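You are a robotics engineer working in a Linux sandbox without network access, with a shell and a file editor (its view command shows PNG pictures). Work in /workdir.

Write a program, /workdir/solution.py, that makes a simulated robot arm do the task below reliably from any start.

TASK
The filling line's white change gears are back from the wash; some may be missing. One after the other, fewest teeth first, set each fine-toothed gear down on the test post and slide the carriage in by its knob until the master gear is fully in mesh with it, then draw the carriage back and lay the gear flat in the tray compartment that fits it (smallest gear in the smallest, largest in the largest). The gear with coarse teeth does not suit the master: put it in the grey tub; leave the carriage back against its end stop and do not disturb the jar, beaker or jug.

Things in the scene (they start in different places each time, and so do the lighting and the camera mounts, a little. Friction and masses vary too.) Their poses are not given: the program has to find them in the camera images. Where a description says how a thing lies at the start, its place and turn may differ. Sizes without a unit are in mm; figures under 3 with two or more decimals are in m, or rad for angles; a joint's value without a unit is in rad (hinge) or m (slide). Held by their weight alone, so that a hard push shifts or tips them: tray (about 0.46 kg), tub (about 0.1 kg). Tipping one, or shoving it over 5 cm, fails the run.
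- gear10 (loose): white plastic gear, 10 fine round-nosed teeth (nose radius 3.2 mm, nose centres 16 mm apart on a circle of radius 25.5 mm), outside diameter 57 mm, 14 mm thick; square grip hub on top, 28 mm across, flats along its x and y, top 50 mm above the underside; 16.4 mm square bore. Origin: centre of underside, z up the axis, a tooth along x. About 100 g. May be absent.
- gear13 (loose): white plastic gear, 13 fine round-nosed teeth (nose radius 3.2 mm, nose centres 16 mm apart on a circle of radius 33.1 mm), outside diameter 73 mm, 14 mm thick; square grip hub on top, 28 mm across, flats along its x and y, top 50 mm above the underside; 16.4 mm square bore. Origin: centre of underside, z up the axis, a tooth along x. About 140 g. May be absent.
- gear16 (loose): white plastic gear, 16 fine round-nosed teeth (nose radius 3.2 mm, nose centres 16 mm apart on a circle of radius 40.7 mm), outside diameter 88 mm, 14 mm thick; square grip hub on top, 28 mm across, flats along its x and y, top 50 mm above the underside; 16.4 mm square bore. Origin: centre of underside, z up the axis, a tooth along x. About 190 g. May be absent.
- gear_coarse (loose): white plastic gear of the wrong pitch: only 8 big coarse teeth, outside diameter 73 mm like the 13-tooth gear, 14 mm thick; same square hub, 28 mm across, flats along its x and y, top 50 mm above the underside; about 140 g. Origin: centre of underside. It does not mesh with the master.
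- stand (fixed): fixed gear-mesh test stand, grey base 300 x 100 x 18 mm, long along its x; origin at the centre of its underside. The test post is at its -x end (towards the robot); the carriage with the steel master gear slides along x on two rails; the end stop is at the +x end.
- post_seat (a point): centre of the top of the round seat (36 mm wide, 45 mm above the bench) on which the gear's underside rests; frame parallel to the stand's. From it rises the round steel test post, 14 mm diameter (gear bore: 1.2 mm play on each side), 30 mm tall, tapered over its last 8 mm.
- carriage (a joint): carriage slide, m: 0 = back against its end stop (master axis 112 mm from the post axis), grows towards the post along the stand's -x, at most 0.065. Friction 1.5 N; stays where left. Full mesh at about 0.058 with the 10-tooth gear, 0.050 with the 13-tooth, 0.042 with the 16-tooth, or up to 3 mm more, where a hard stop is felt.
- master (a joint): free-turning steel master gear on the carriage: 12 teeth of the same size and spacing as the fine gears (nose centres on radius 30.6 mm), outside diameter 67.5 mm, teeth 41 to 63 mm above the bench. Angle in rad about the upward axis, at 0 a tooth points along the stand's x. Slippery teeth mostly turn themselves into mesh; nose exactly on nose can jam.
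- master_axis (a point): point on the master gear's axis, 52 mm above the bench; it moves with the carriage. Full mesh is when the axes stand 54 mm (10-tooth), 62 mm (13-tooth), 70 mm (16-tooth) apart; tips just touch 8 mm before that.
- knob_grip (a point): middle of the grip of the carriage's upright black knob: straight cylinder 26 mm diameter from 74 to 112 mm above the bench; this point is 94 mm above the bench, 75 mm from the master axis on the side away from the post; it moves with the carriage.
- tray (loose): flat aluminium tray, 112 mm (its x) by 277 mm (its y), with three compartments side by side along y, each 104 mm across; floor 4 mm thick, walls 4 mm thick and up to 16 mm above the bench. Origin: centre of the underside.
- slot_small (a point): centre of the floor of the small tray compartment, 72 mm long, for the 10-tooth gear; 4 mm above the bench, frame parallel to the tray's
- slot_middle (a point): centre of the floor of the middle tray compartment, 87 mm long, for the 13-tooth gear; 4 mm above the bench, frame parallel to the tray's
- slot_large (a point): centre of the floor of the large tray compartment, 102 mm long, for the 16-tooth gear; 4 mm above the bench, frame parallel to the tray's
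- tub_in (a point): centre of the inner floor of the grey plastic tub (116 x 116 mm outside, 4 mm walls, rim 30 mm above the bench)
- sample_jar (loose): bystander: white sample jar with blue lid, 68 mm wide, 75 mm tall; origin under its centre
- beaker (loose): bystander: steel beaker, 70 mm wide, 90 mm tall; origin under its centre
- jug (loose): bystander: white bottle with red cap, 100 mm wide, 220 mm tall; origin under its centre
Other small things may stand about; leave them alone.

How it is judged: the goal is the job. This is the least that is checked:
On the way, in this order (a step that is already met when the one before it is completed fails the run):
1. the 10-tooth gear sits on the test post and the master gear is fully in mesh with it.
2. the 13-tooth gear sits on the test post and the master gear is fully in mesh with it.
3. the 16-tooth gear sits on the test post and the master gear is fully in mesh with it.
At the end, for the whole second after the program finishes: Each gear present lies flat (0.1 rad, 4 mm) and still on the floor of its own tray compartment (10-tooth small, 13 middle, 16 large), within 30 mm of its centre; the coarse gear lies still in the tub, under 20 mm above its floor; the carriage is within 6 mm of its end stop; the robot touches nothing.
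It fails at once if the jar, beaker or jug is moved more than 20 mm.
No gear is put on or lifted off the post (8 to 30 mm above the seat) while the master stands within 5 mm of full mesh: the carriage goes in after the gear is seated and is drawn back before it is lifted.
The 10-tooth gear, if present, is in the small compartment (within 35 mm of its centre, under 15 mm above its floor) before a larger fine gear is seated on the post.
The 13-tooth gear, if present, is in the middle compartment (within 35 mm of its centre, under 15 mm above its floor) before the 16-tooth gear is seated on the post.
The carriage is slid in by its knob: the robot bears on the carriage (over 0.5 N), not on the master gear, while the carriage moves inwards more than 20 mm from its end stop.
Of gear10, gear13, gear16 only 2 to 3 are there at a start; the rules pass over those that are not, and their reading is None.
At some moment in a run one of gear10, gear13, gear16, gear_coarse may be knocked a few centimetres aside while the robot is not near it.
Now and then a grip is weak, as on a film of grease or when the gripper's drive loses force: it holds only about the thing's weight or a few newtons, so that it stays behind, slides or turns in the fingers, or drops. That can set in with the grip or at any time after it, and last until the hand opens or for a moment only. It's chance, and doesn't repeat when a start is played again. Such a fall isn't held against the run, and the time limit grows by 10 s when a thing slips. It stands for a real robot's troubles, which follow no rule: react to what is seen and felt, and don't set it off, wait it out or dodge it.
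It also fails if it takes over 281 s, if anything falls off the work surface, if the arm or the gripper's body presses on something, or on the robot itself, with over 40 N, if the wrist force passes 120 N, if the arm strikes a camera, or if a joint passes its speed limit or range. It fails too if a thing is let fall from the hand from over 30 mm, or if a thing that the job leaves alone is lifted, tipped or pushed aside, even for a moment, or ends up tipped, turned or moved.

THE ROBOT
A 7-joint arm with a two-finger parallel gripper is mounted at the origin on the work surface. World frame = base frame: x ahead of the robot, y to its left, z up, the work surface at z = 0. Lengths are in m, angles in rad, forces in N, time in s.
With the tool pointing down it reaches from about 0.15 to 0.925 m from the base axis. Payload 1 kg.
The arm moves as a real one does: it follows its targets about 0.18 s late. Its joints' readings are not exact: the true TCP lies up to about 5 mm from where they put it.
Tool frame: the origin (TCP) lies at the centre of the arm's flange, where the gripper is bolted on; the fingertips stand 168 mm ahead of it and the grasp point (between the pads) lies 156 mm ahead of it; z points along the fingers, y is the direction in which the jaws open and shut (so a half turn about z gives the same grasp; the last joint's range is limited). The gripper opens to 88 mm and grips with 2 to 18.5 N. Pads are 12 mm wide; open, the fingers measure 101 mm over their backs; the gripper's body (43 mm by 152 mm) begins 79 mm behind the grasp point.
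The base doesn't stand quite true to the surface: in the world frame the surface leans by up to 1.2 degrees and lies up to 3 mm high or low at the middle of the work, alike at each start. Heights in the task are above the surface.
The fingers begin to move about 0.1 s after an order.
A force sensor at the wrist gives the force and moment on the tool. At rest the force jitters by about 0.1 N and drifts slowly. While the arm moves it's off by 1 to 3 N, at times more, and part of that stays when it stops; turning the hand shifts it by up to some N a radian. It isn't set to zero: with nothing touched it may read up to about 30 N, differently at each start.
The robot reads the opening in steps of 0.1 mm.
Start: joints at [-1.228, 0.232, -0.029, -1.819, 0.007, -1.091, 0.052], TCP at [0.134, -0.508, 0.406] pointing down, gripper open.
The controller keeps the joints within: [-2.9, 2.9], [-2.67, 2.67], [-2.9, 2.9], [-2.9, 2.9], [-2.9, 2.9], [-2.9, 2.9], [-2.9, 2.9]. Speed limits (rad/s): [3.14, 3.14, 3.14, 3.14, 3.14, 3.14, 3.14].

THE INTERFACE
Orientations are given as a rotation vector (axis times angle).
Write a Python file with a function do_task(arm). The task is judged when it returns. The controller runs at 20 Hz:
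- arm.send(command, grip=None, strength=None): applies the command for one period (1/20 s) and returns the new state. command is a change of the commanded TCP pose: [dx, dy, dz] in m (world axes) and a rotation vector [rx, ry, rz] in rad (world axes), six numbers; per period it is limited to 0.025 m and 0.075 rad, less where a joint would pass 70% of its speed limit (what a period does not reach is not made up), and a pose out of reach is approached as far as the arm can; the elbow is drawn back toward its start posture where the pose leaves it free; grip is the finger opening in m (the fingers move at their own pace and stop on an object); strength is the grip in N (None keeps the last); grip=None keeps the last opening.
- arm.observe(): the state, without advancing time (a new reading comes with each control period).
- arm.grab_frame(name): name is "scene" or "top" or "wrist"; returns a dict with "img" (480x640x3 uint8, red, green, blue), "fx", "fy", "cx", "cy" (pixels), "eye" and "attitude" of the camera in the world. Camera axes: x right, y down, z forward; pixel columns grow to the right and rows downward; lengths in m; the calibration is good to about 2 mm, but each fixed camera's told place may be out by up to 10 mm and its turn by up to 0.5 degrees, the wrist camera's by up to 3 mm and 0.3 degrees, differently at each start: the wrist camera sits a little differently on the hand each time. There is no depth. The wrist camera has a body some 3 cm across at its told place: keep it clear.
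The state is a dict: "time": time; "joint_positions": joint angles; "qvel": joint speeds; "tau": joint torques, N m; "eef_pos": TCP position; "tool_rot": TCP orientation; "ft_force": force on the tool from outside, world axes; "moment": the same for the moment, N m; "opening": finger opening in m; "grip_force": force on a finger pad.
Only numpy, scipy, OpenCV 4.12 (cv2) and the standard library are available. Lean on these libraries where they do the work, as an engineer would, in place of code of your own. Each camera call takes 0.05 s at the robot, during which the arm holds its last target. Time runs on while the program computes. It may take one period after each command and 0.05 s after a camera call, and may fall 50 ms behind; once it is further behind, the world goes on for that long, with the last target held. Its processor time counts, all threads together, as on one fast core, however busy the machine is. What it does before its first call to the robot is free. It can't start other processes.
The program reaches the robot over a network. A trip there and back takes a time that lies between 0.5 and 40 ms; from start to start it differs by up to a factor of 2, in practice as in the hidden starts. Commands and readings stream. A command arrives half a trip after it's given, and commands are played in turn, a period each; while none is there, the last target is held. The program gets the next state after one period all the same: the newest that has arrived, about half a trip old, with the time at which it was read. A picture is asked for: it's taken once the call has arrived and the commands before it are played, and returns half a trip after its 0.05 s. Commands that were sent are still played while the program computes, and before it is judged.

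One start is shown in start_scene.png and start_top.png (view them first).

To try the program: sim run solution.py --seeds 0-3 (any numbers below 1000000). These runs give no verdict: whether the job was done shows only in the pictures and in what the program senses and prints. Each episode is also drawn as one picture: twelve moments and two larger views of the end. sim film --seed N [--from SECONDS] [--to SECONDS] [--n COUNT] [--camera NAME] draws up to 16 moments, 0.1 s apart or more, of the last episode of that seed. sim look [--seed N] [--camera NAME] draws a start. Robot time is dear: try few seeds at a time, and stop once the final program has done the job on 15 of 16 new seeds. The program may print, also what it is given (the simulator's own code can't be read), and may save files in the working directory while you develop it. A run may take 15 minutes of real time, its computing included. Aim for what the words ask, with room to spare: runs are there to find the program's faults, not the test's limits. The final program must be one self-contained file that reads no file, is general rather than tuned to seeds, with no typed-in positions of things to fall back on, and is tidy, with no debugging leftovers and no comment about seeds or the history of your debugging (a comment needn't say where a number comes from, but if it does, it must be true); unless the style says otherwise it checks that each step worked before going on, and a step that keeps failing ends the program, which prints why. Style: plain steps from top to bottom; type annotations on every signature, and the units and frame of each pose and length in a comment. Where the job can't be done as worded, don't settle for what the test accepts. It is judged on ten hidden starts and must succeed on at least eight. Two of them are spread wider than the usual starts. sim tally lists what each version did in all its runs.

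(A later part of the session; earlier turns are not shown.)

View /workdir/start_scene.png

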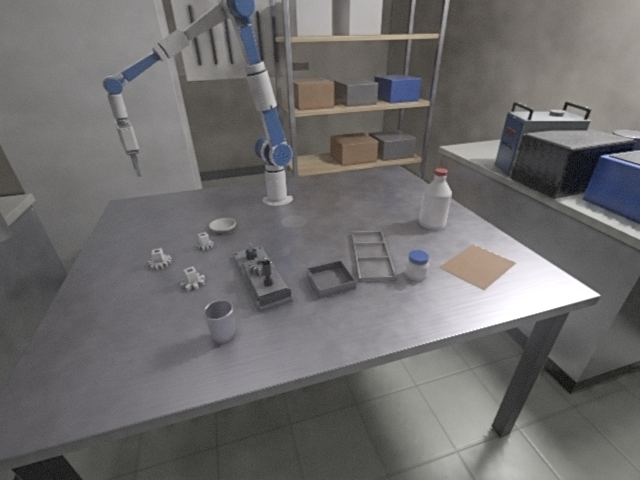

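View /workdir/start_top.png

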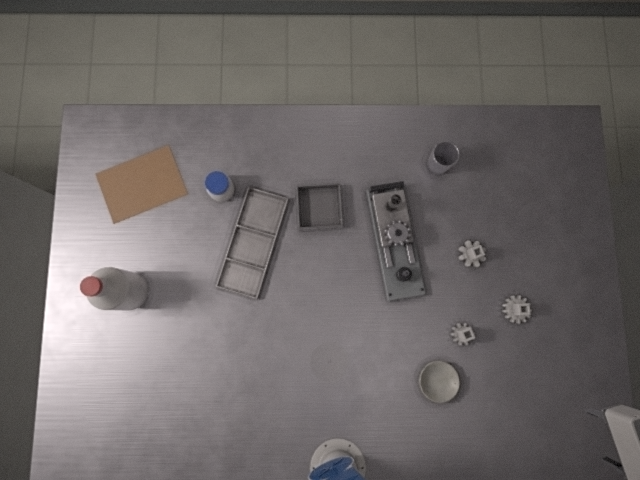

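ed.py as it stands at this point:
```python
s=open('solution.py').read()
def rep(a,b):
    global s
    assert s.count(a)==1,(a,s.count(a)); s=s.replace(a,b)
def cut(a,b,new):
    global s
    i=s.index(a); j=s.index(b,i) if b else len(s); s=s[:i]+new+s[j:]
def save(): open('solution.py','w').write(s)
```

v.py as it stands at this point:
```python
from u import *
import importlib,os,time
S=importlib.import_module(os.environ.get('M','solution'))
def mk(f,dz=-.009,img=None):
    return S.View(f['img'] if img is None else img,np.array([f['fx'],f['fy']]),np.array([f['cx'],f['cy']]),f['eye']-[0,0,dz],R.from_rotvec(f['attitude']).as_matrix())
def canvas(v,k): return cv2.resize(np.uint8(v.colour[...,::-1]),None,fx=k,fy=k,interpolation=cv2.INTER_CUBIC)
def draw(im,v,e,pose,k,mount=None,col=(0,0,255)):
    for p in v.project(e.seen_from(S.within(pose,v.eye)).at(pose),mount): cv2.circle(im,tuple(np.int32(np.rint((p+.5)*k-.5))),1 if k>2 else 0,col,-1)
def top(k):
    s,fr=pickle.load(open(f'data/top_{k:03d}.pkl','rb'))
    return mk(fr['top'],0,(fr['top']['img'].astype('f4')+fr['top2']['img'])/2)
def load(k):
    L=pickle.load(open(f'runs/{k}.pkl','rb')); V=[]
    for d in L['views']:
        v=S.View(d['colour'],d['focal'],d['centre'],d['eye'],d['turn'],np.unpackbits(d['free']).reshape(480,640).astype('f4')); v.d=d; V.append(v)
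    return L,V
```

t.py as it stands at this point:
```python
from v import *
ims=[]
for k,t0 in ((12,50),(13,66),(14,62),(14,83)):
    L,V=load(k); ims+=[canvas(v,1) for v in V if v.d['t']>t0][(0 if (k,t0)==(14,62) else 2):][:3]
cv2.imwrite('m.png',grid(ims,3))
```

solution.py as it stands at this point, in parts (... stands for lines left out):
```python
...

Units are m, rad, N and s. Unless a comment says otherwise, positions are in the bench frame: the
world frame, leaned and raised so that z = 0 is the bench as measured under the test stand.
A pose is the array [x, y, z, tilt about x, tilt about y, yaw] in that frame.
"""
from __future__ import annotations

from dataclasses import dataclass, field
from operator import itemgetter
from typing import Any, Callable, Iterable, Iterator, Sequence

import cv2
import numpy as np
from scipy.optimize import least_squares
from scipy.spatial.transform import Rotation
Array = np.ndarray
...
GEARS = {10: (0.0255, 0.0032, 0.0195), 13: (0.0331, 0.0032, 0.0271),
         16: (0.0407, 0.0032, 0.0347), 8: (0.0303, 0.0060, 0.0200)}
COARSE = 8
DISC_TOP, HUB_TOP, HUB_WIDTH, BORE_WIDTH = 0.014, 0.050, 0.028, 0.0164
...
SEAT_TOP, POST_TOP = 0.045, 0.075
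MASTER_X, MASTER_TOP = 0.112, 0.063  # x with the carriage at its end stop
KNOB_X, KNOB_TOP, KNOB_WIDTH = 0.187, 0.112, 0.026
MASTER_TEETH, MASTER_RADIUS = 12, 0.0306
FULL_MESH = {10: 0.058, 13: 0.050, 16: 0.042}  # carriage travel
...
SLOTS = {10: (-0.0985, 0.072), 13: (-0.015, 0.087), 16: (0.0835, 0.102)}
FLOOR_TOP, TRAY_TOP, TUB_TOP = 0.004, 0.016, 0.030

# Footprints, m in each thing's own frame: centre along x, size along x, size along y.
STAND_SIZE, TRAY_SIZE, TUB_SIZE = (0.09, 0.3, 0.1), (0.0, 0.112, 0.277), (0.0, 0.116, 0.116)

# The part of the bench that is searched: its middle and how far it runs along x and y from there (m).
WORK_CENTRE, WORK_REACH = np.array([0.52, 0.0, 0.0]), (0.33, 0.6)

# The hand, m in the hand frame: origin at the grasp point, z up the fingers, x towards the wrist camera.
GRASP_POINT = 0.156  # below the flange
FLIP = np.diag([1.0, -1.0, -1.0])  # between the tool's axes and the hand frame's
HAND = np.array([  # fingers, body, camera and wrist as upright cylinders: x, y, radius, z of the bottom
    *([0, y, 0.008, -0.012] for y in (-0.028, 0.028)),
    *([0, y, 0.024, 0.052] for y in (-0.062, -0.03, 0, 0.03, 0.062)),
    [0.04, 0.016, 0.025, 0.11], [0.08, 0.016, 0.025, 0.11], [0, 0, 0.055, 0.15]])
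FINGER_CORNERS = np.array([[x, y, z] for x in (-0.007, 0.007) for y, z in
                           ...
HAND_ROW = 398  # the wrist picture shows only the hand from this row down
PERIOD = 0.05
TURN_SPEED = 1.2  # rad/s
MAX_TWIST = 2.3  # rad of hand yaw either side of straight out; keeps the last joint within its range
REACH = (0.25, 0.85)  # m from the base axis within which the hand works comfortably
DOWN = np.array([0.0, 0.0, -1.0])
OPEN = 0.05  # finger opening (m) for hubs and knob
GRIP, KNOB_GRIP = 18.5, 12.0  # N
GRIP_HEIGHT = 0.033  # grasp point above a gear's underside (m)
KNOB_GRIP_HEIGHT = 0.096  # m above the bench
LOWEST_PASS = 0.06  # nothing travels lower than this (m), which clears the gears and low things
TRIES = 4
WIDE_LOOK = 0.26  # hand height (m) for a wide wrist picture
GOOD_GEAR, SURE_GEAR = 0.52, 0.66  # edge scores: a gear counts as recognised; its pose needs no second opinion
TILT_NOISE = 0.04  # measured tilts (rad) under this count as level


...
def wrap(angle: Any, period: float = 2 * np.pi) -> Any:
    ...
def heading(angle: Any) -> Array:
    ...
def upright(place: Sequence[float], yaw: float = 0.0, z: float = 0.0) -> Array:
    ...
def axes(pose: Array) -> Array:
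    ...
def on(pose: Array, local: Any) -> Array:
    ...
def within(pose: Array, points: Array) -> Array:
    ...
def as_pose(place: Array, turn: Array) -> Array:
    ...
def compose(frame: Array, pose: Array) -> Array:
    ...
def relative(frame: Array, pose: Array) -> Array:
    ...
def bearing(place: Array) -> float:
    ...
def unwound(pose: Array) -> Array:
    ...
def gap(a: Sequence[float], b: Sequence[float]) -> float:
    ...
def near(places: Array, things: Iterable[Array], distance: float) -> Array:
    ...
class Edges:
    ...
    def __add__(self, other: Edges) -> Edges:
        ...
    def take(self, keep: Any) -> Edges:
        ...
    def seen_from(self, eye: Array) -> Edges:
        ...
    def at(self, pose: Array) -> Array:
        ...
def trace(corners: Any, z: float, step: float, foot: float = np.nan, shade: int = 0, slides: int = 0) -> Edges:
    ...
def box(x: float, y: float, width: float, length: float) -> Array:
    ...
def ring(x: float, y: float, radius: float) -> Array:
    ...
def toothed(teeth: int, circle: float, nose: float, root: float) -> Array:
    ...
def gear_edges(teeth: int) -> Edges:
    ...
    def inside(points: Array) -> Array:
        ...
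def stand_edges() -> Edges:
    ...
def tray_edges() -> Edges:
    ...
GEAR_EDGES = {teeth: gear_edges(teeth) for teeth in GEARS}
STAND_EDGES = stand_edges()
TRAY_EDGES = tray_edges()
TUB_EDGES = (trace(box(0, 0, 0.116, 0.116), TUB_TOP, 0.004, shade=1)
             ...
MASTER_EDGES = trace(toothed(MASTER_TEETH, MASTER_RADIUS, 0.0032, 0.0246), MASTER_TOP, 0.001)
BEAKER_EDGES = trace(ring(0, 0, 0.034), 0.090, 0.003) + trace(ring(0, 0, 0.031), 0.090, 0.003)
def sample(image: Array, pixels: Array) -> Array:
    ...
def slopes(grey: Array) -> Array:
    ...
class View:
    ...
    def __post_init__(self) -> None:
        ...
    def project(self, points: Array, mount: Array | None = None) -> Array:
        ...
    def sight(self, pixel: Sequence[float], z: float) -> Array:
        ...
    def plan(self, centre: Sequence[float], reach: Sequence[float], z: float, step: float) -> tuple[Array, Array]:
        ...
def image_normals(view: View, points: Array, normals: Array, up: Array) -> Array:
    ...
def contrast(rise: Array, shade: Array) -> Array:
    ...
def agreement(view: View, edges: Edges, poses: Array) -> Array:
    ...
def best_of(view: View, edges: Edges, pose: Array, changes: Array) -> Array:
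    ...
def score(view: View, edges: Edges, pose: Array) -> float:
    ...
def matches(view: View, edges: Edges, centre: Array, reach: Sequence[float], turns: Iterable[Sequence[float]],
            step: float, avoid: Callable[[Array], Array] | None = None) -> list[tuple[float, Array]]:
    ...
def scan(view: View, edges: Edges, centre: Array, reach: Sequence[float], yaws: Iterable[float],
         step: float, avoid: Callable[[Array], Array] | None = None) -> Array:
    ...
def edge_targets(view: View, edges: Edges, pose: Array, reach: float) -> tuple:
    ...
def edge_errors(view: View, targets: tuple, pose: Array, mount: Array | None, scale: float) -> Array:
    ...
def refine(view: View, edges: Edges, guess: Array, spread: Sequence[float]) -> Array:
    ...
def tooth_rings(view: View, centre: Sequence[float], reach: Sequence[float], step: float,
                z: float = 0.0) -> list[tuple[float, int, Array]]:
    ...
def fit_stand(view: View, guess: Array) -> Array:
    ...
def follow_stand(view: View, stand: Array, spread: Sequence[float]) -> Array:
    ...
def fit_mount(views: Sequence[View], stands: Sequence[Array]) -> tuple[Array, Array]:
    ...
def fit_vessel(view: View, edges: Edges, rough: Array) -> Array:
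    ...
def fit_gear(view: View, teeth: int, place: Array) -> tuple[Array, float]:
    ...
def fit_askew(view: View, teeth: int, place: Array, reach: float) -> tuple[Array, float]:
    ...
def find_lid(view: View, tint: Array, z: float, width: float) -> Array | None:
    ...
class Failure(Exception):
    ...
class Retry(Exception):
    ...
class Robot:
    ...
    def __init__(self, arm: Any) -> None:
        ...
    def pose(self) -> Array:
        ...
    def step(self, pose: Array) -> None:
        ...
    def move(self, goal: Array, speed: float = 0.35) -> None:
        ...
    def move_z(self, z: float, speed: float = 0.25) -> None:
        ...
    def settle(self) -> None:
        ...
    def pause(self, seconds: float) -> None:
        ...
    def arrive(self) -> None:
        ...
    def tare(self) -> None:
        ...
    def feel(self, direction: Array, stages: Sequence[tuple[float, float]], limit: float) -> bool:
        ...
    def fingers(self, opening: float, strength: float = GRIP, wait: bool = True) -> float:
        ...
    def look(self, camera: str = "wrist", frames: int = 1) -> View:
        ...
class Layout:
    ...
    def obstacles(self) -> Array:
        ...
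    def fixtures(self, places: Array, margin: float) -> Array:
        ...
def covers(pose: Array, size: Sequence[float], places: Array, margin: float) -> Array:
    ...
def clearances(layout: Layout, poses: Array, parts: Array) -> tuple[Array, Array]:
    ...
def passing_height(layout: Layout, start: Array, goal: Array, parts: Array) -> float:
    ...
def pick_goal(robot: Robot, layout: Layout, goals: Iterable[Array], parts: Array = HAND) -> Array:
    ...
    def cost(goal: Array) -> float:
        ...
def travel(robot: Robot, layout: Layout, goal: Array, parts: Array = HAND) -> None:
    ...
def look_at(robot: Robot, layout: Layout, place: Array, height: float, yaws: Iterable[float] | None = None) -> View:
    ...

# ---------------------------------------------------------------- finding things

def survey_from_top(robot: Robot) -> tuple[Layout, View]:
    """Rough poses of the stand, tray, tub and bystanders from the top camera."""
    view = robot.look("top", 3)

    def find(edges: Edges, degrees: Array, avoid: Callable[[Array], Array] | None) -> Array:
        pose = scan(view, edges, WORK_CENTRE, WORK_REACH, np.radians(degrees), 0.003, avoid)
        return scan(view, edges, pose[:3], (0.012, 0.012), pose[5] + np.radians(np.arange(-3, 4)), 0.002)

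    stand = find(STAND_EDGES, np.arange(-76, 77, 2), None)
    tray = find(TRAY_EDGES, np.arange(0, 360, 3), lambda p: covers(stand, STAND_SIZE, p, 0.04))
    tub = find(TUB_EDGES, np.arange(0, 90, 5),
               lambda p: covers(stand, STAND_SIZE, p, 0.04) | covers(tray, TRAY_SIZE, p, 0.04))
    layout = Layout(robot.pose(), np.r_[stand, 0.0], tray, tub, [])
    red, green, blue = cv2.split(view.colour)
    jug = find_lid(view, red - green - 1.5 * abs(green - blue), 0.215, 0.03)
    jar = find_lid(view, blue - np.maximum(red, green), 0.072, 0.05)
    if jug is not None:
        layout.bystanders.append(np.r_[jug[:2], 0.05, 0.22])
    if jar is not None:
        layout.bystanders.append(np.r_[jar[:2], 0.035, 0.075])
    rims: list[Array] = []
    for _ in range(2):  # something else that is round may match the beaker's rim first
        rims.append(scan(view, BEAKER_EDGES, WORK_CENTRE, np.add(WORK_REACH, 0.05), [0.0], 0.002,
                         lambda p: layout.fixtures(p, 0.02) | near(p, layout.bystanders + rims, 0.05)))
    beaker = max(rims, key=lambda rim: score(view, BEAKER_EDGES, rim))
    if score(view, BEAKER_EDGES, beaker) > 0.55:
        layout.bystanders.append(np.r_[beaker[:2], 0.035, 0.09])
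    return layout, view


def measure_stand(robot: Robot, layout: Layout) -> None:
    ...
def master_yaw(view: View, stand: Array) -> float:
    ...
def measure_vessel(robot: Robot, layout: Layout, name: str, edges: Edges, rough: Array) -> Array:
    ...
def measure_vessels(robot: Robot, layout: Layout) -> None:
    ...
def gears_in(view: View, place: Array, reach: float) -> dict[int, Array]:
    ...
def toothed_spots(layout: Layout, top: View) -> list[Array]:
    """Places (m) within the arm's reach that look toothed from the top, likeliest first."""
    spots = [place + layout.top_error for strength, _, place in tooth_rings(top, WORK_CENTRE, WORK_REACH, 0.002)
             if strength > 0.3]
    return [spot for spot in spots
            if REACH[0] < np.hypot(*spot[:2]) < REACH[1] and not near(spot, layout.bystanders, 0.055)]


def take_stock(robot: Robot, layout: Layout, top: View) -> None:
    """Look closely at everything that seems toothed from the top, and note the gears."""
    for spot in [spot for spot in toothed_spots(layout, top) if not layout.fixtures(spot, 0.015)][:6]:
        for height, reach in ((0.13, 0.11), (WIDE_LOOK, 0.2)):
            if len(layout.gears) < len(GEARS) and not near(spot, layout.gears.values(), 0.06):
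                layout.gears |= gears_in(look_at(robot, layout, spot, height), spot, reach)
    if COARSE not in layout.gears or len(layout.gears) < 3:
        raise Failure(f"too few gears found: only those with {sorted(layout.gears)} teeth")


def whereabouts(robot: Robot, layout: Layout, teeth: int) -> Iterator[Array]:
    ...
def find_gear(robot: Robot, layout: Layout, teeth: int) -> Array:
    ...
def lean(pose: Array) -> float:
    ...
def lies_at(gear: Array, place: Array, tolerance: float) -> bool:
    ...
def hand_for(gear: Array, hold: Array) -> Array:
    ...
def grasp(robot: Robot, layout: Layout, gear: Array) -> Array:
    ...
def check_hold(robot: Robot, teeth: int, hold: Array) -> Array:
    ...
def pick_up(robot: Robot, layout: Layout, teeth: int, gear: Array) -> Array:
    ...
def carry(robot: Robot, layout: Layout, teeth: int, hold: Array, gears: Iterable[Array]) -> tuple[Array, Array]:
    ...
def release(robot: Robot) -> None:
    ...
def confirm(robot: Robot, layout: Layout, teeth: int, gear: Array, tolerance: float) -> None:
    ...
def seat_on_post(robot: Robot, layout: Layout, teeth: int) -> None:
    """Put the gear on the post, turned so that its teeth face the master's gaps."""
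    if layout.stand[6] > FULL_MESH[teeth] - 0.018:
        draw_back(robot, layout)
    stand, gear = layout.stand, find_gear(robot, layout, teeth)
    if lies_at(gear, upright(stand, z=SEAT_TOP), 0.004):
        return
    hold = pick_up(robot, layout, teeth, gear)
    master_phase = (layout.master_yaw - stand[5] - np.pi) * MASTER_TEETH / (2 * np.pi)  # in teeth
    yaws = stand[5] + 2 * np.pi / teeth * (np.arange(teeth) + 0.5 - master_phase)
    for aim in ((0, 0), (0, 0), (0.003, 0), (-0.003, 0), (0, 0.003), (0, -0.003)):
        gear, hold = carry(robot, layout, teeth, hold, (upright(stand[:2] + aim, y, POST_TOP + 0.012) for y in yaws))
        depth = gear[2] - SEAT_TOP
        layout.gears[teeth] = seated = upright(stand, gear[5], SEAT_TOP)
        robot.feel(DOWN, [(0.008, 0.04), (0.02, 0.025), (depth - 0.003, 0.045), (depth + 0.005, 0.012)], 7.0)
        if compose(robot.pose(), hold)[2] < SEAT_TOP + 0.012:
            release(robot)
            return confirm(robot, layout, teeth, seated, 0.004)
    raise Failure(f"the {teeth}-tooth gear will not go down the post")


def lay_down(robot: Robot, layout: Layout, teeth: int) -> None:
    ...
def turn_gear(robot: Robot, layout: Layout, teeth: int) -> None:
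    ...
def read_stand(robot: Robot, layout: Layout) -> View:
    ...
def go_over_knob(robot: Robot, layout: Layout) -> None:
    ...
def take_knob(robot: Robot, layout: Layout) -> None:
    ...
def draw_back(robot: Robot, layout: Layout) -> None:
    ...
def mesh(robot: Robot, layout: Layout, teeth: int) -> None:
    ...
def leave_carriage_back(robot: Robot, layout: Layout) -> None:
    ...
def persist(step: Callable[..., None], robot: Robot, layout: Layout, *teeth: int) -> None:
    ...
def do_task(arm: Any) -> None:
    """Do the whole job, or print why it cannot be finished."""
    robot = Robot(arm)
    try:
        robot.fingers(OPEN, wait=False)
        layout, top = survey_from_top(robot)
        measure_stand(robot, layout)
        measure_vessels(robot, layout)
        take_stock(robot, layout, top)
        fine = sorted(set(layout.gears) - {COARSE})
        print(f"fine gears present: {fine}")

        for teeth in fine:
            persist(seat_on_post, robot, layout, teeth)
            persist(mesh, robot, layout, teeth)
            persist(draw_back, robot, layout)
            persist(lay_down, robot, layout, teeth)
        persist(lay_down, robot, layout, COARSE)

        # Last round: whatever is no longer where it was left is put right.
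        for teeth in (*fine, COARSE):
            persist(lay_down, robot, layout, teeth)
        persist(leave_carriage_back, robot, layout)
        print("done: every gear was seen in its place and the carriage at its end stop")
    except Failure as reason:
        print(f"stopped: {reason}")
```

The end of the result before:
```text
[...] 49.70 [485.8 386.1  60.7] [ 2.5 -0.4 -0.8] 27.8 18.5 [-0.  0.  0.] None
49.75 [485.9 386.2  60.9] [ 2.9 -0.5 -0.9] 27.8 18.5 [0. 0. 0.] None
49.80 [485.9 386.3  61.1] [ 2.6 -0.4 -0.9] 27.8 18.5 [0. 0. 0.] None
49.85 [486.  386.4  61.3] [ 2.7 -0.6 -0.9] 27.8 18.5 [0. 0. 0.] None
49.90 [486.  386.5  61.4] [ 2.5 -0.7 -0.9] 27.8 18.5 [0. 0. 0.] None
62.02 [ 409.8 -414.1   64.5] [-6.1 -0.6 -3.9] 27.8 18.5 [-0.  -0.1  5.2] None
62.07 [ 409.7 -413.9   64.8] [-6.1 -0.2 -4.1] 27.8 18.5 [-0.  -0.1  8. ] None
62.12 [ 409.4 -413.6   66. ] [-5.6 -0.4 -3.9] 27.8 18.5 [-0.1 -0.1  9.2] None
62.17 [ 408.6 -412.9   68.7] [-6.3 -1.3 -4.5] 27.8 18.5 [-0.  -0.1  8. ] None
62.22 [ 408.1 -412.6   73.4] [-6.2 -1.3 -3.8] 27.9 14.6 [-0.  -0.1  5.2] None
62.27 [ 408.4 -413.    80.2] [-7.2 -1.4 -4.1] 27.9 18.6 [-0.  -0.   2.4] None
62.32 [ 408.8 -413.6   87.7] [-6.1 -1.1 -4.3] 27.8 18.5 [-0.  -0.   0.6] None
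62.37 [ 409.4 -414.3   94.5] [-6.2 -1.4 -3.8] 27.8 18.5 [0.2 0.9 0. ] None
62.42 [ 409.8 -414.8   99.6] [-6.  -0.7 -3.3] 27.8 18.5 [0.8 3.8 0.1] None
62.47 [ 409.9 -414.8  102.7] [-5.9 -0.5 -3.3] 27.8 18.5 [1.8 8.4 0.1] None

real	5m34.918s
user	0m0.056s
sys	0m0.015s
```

```bash
cd /workdir; python3 - <<'E'
from ed import *
rep('np.array([0.52, 0.0, 0.0]), (0.33, 0.6)','np.array([0.52, 0.0, 0.0]), (0.33, 0.66)')
rep('LOWEST_PASS = 0.06 ','LOWEST_PASS = 0.066 ')
rep('POST_TOP + 0.012) for y','POST_TOP + 0.015) for y')
rep('[(0.008, 0.04), (0.02, 0.025), (depth - 0.003','[(0.011, 0.04), (0.023, 0.025), (depth - 0.003')
rep('if REACH[0] < np.hypot(*spot[:2]) < REACH[1] and','if REACH[0] - 0.03 < np.hypot(*spot[:2]) < REACH[1] + 0.05 and')
cut('    def find(edges: Edges','    tray = find(','''    def find(shapes: Sequence[Edges], degrees: Array, avoid: Callable[[Array], Array] | None) -> Array:
        turns = [(0, 0, yaw) for yaw in np.radians(degrees)]
        _, pose, edges = max(((*match, edges) for edges in shapes
                              for match in matches(view, edges, WORK_CENTRE, WORK_REACH, turns, 0.003, avoid)),
                             key=itemgetter(0))
        return scan(view, edges, pose[:3], (0.012, 0.012), pose[5] + np.radians(np.arange(-3, 4)), 0.002)

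    stands = [replace(STAND_EDGES, points=STAND_EDGES.at(np.r_[np.zeros(6), travel])) for travel in (0.003, 0.015, 0.027)]
    stand = find(stands, np.arange(-60, 61, 2), None)
''')
rep('find(TRAY_EDGES,','find([TRAY_EDGES],'); rep('find(TUB_EDGES,','find([TUB_EDGES],')
rep('import dataclass, field','import dataclass, field, replace')
save()
E
cat > t.py <<'E'
from v import *
import re
class Rb:
    def __init__(s,v): s.v=v
    def look(s,*a): return s.v
    def pose(s): return np.zeros(6)
rows=[]
for k in range(23):
    L,V=load(k); t=time.process_time(); l,_=S.survey_from_top(Rb(V[0])); t=time.process_time()-t; T=L['layout']
    sp=[s for s in S.toothed_spots(l,V[0]) if not l.fixtures(s,.015)]
    print(k,round(t,1),[((a-b)[:2]*1e3).round().tolist() for a,b in ((l.stand,T['stand']),(l.tray,T['tray']),(l.tub,T['tub']))],len(l.bystanders),len(sp),len(T['gears']))
    G={}
    for c in L['calls']:
        if 'take_stock' in c: last=int(re.search(r' v(\d+)',c)[1]); break
        m=re.search(r'fit_gear \[(\d+)\].*array\(\[(.*)\]\), (.*)\]',c)
        if m and float(m[3])>.55: G[int(m[1])]=np.array(eval(m[2]))
    for i in range(1,last+1):
        v=V[i]
        for n,p in G.items():
            if i<4: p=S.compose(V[5].d['bench'],p)
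            px=v.project(p[:3]+[0,0,.02])
            if 70<px[0]<570 and 70<px[1]<250:
                q=S.refine(v,S.GEAR_EDGES[n],p,[.003,.003,.002,.02,.02,.05]); x,y=np.int32(px)
                rows.append((round(S.score(v,S.GEAR_EDGES[n],q),2),k,i,n,int(np.median(v.grey[y-65:y+65,x-65:x+65])),x,y))
rows.sort(); print(len(rows),rows[:12]); br=sorted(rows,key=lambda r:-r[4])[:12]; print(br)
cv2.imwrite('m.png',grid([cv2.resize(cv2.getRectSubPix(canvas(load(k)[1][i],1),(140,140),(float(x),float(y))),None,fx=2,fy=2) for s,k,i,n,b,x,y in rows[:12]+br],6))
E
python3 t.py | sed 's/np.int32//g'
```

View /workdir/m.png

```text
0 3.9 [[6.0, 3.0], [14.0, 1.0], [11.0, -1.0]] 3 5 4
1 4.0 [[-7.0, 15.0], [-10.0, 13.0], [-8.0, 16.0]] 3 5 3
2 3.9 [[9.0, 3.0], [13.0, 0.0], [10.0, 1.0]] 3 8 4
3 3.8 [[3.0, -7.0], [3.0, -7.0], [2.0, -7.0]] 3 5 3
4 3.8 [[-3.0, 1.0], [-2.0, -3.0], [-8.0, -4.0]] 3 6 4
5 4.1 [[1.0, 2.0], [0.0, -1.0], [-2.0, -2.0]] 3 8 4
6 4.1 [[-0.0, -3.0], [-0.0, -4.0], [1.0, -4.0]] 3 5 4
7 3.9 [[1.0, -0.0], [-0.0, -4.0], [-3.0, -4.0]] 2 4 3
8 3.7 [[-0.0, -5.0], [3.0, -5.0], [0.0, -7.0]] 3 4 3
9 3.9 [[12.0, 6.0], [17.0, 2.0], [11.0, 1.0]] 3 6 3
10 3.7 [[1.0, 1.0], [5.0, -1.0], [-0.0, -3.0]] 3 3 3
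11 3.7 [[-11.0, -0.0], [-6.0, -4.0], [-10.0, -1.0]] 3 11 4
12 3.6 [[1.0, 7.0], [-3.0, 7.0], [0.0, 7.0]] 3 5 4
13 3.7 [[12.0, 7.0], [13.0, 3.0], [-7.0, -17.0]] 3 5 4
14 3.6 [[0.0, 10.0], [3.0, 4.0], [-3.0, 8.0]] 3 4 4
15 3.6 [[2.0, 6.0], [-4.0, 9.0], [1.0, 6.0]] 3 3 3
16 3.7 [[-3.0, -7.0], [-9.0, -6.0], [-5.0, -7.0]] 3 6 3
17 3.7 [[-10.0, 9.0], [-5.0, 7.0], [-10.0, 6.0]] 3 5 3
18 4.1 [[-3.0, 6.0], [-0.0, 3.0], [-0.0, 2.0]] 3 5 3
19 3.7 [[10.0, 11.0], [10.0, 6.0], [6.0, 10.0]] 3 3 3
20 3.8 [[2.0, -9.0], [4.0, -9.0], [1.0, -8.0]] 3 4 3
21 3.7 [[13.0, 8.0], [15.0, 10.0], [10.0, 8.0]] 3 3 3
22 4.0 [[-1.0, -3.0], [1.0, -8.0], [0.0, -3.0]] 3 4 4
111 [(0.07, 12, 2, 13, 130, (554), (167)), (0.12, 10, 9, 16, 181, (83), (171)), (0.57, 12, 9, 10, 120, (420), (235)), (0.59, 6, 9, 10, 144, (110), (182)), (0.59, 22, 2, 16, 76, (569), (172)), (0.6, 4, 7, 10, 113, (501), (217)), (0.6, 18, 7, 10, 113, (542), (204)), (0.6, 21, 9, 16, 154, (80), (175)), (0.61, 0, 2, 13, 109, (471), (210)), (0.61, 6, 2, 16, 73, (532), (93)), (0.61, 7, 2, 10, 92, (567), (231)), (0.61, 17, 10, 8, 116, (322), (249))]
[(0.12, 10, 9, 16, 181, (83), (171)), (0.6, 21, 9, 16, 154, (80), (175)), (0.62, 19, 8, 16, 145, (91), (140)), (0.67, 3, 8, 16, 145, (563), (166)), (0.59, 6, 9, 10, 144, (110), (182)), (0.62, 3, 7, 8, 144, (108), (175)), (0.68, 10, 9, 10, 143, (333), (190)), (0.79, 4, 7, 16, 142, (333), (181)), (0.68, 4, 8, 8, 140, (151), (149)), (0.74, 6, 7, 16, 139, (333), (195)), (0.74, 10, 8, 8, 139, (329), (190)), (0.69, 1, 8, 8, 138, (334), (200))]
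```

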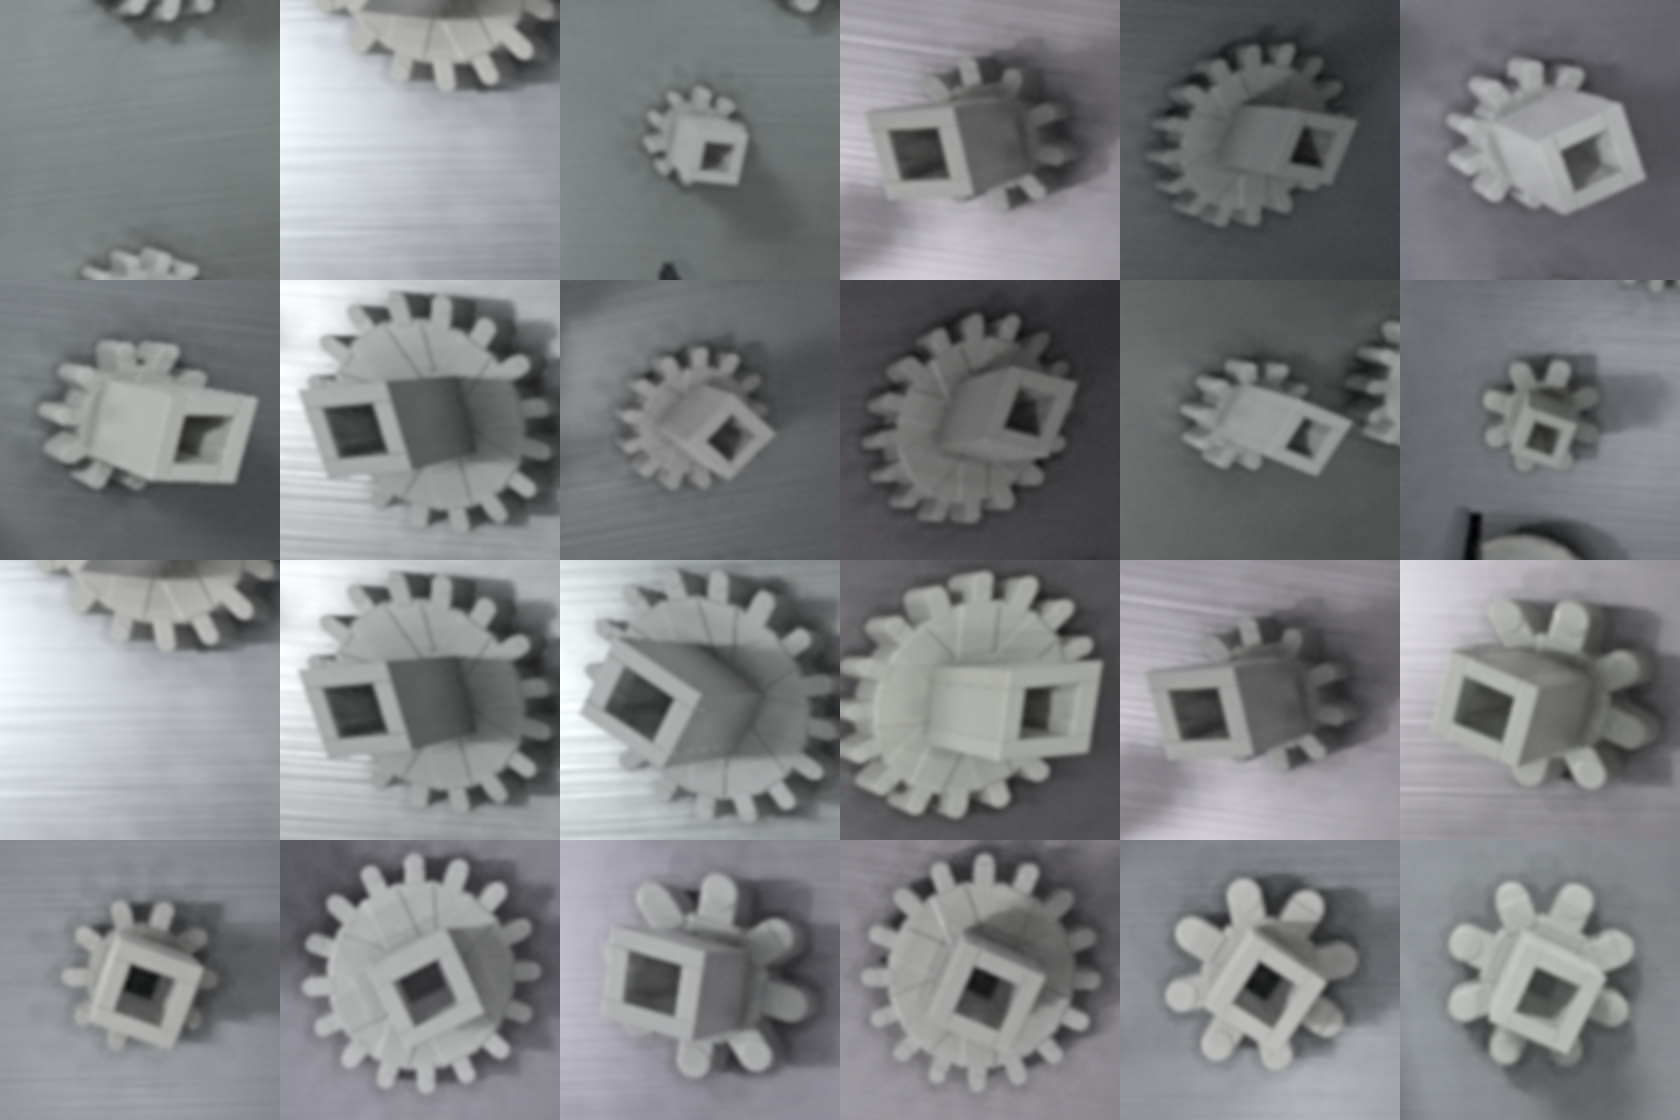

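```bash
cd /workdir; grep -h "measure_vessel\|fit_mount" runs/13.txt; head -1 runs/13.txt; head -1 runs/7.txt; cat > t.py <<'E'
from v import *
class Rb:
    def __init__(s,v): s.v=v
    def look(s,*a): return s.v
    def pose(s): return np.zeros(6)
ims=[]
for k in (7,13):
    v=load(k)[1][0]; l,_=S.survey_from_top(Rb(v)); im=canvas(v,2.1); print(l.bystanders); draw(im,v,S.TUB_EDGES,l.tub,2.1); rims=[]
    for _ in range(4):
        rims.append(S.scan(v,S.BEAKER_EDGES,S.WORK_CENTRE,np.add(S.WORK_REACH,.05),[0.],.002,lambda p: l.fixtures(p,.02)|S.near(p,l.bystanders[:2]+rims,.05))); print(rims[-1],S.score(v,S.BEAKER_EDGES,rims[-1])); draw(im,v,S.BEAKER_EDGES,rims[-1],2.1)
    ims.append(im[180:900])
cv2.imwrite('m.png',np.vstack(ims))
E
python3 t.py
```

View /workdir/m.png

```text
  11.6-  11.6 fit_mount [] v3 [array([ 0.4543,  0.0553, -0.0054,  0.0097, -0.0011, -0.0876,  0.0122]), array([-0.0012,  0.0007,  0.0002, -0.0007, -0.0013, -0.0003])]
  11.6-  13.8 measure_vessel ['tray'] v5 [ 0.4472  0.2838 -0.0013  0.0002  0.0004  4.1485]
  13.8-  15.7 measure_vessel ['tub'] v6 [ 0.6825  0.188  -0.0014 -0.0001  0.0001  0.1226]
  67.4-  68.8 measure_vessel ['tray'] v23 [ 0.4475  0.2838 -0.0009 -0.0001  0.      4.1476]
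  68.8-  70.8 measure_vessel ['tub'] v24 [ 0.6825  0.1876 -0.0014 -0.0001  0.0001  0.1212]
   0.0-   0.3 survey_from_top [] v0 [Layout(park=array([ 0.1343, -0.507 ,  0.2493,  0.0018,  0.0004, -1.312 ]), stand=array([ 0.454 ,  0.063 ,  0.    ,  0.    ,  0.    , -0.0873,  0.    ]), tray=array([0.461 , 0.287 , 0.    , 0.    , 0.    , 4.1539]), tub=array([0.676 , 0.171 , 0.    , 0.    , 0.    , 0.0873]), bystanders=[array([0.472, 0.528, 0.05 , 0.22 ]), array([0.712, 0.334, 0.035, 0.075]), array([ 0.746, -0.244,  0.035,  0.09 ])], top_error=array([0., 0., 0.]), gears={}, master_yaw=0.0)]
   0.0-   0.3 survey_from_top [] v0 [Layout(park=array([ 0.1343, -0.507 ,  0.2493,  0.0018,  0.0004, -1.312 ]), stand=array([ 0.515 , -0.087 ,  0.    ,  0.    ,  0.    , -0.0873,  0.    ]), tray=array([0.427 , 0.312 , 0.    , 0.    , 0.    , 4.3982]), tub=array([0.649 , 0.202 , 0.    , 0.    , 0.    , 1.4835]), bystanders=[array([0.494, 0.54 , 0.05 , 0.22 ]), array([0.722, 0.32 , 0.035, 0.075]), array([ 0.762, -0.28 ,  0.035,  0.09 ])], top_error=array([0., 0., 0.]), gears={}, master_yaw=0.0)]
[array([0.494, 0.54 , 0.05 , 0.22 ]), array([ 0.762, -0.306,  0.035,  0.075])]
[ 0.218 -0.252  0.     0.     0.     0.   ] 0.5330083699308281
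[0.698 0.304 0.    0.    0.    0.   ] 0.48256253351531564
[0.522 0.596 0.    0.    0.    0.   ] 0.4250233166916344
[ 0.146 -0.652  0.     0.     0.     0.   ] 0.3959100350338006
[array([ 0.71 , -0.214,  0.05 ,  0.22 ]), array([ 0.19 , -0.668,  0.035,  0.075]), array([0.706, 0.328, 0.035, 0.09 ])]
[0.706 0.328 0.    0.    0.    0.   ] 0.7285636855991838
[ 0.748 -0.248  0.     0.     0.     0.   ] 0.5742655184204414
[ 0.216 -0.244  0.     0.     0.     0.   ] 0.502880049259352
[0.476 0.584 0.    0.    0.    0.   ] 0.38826635139772153
```

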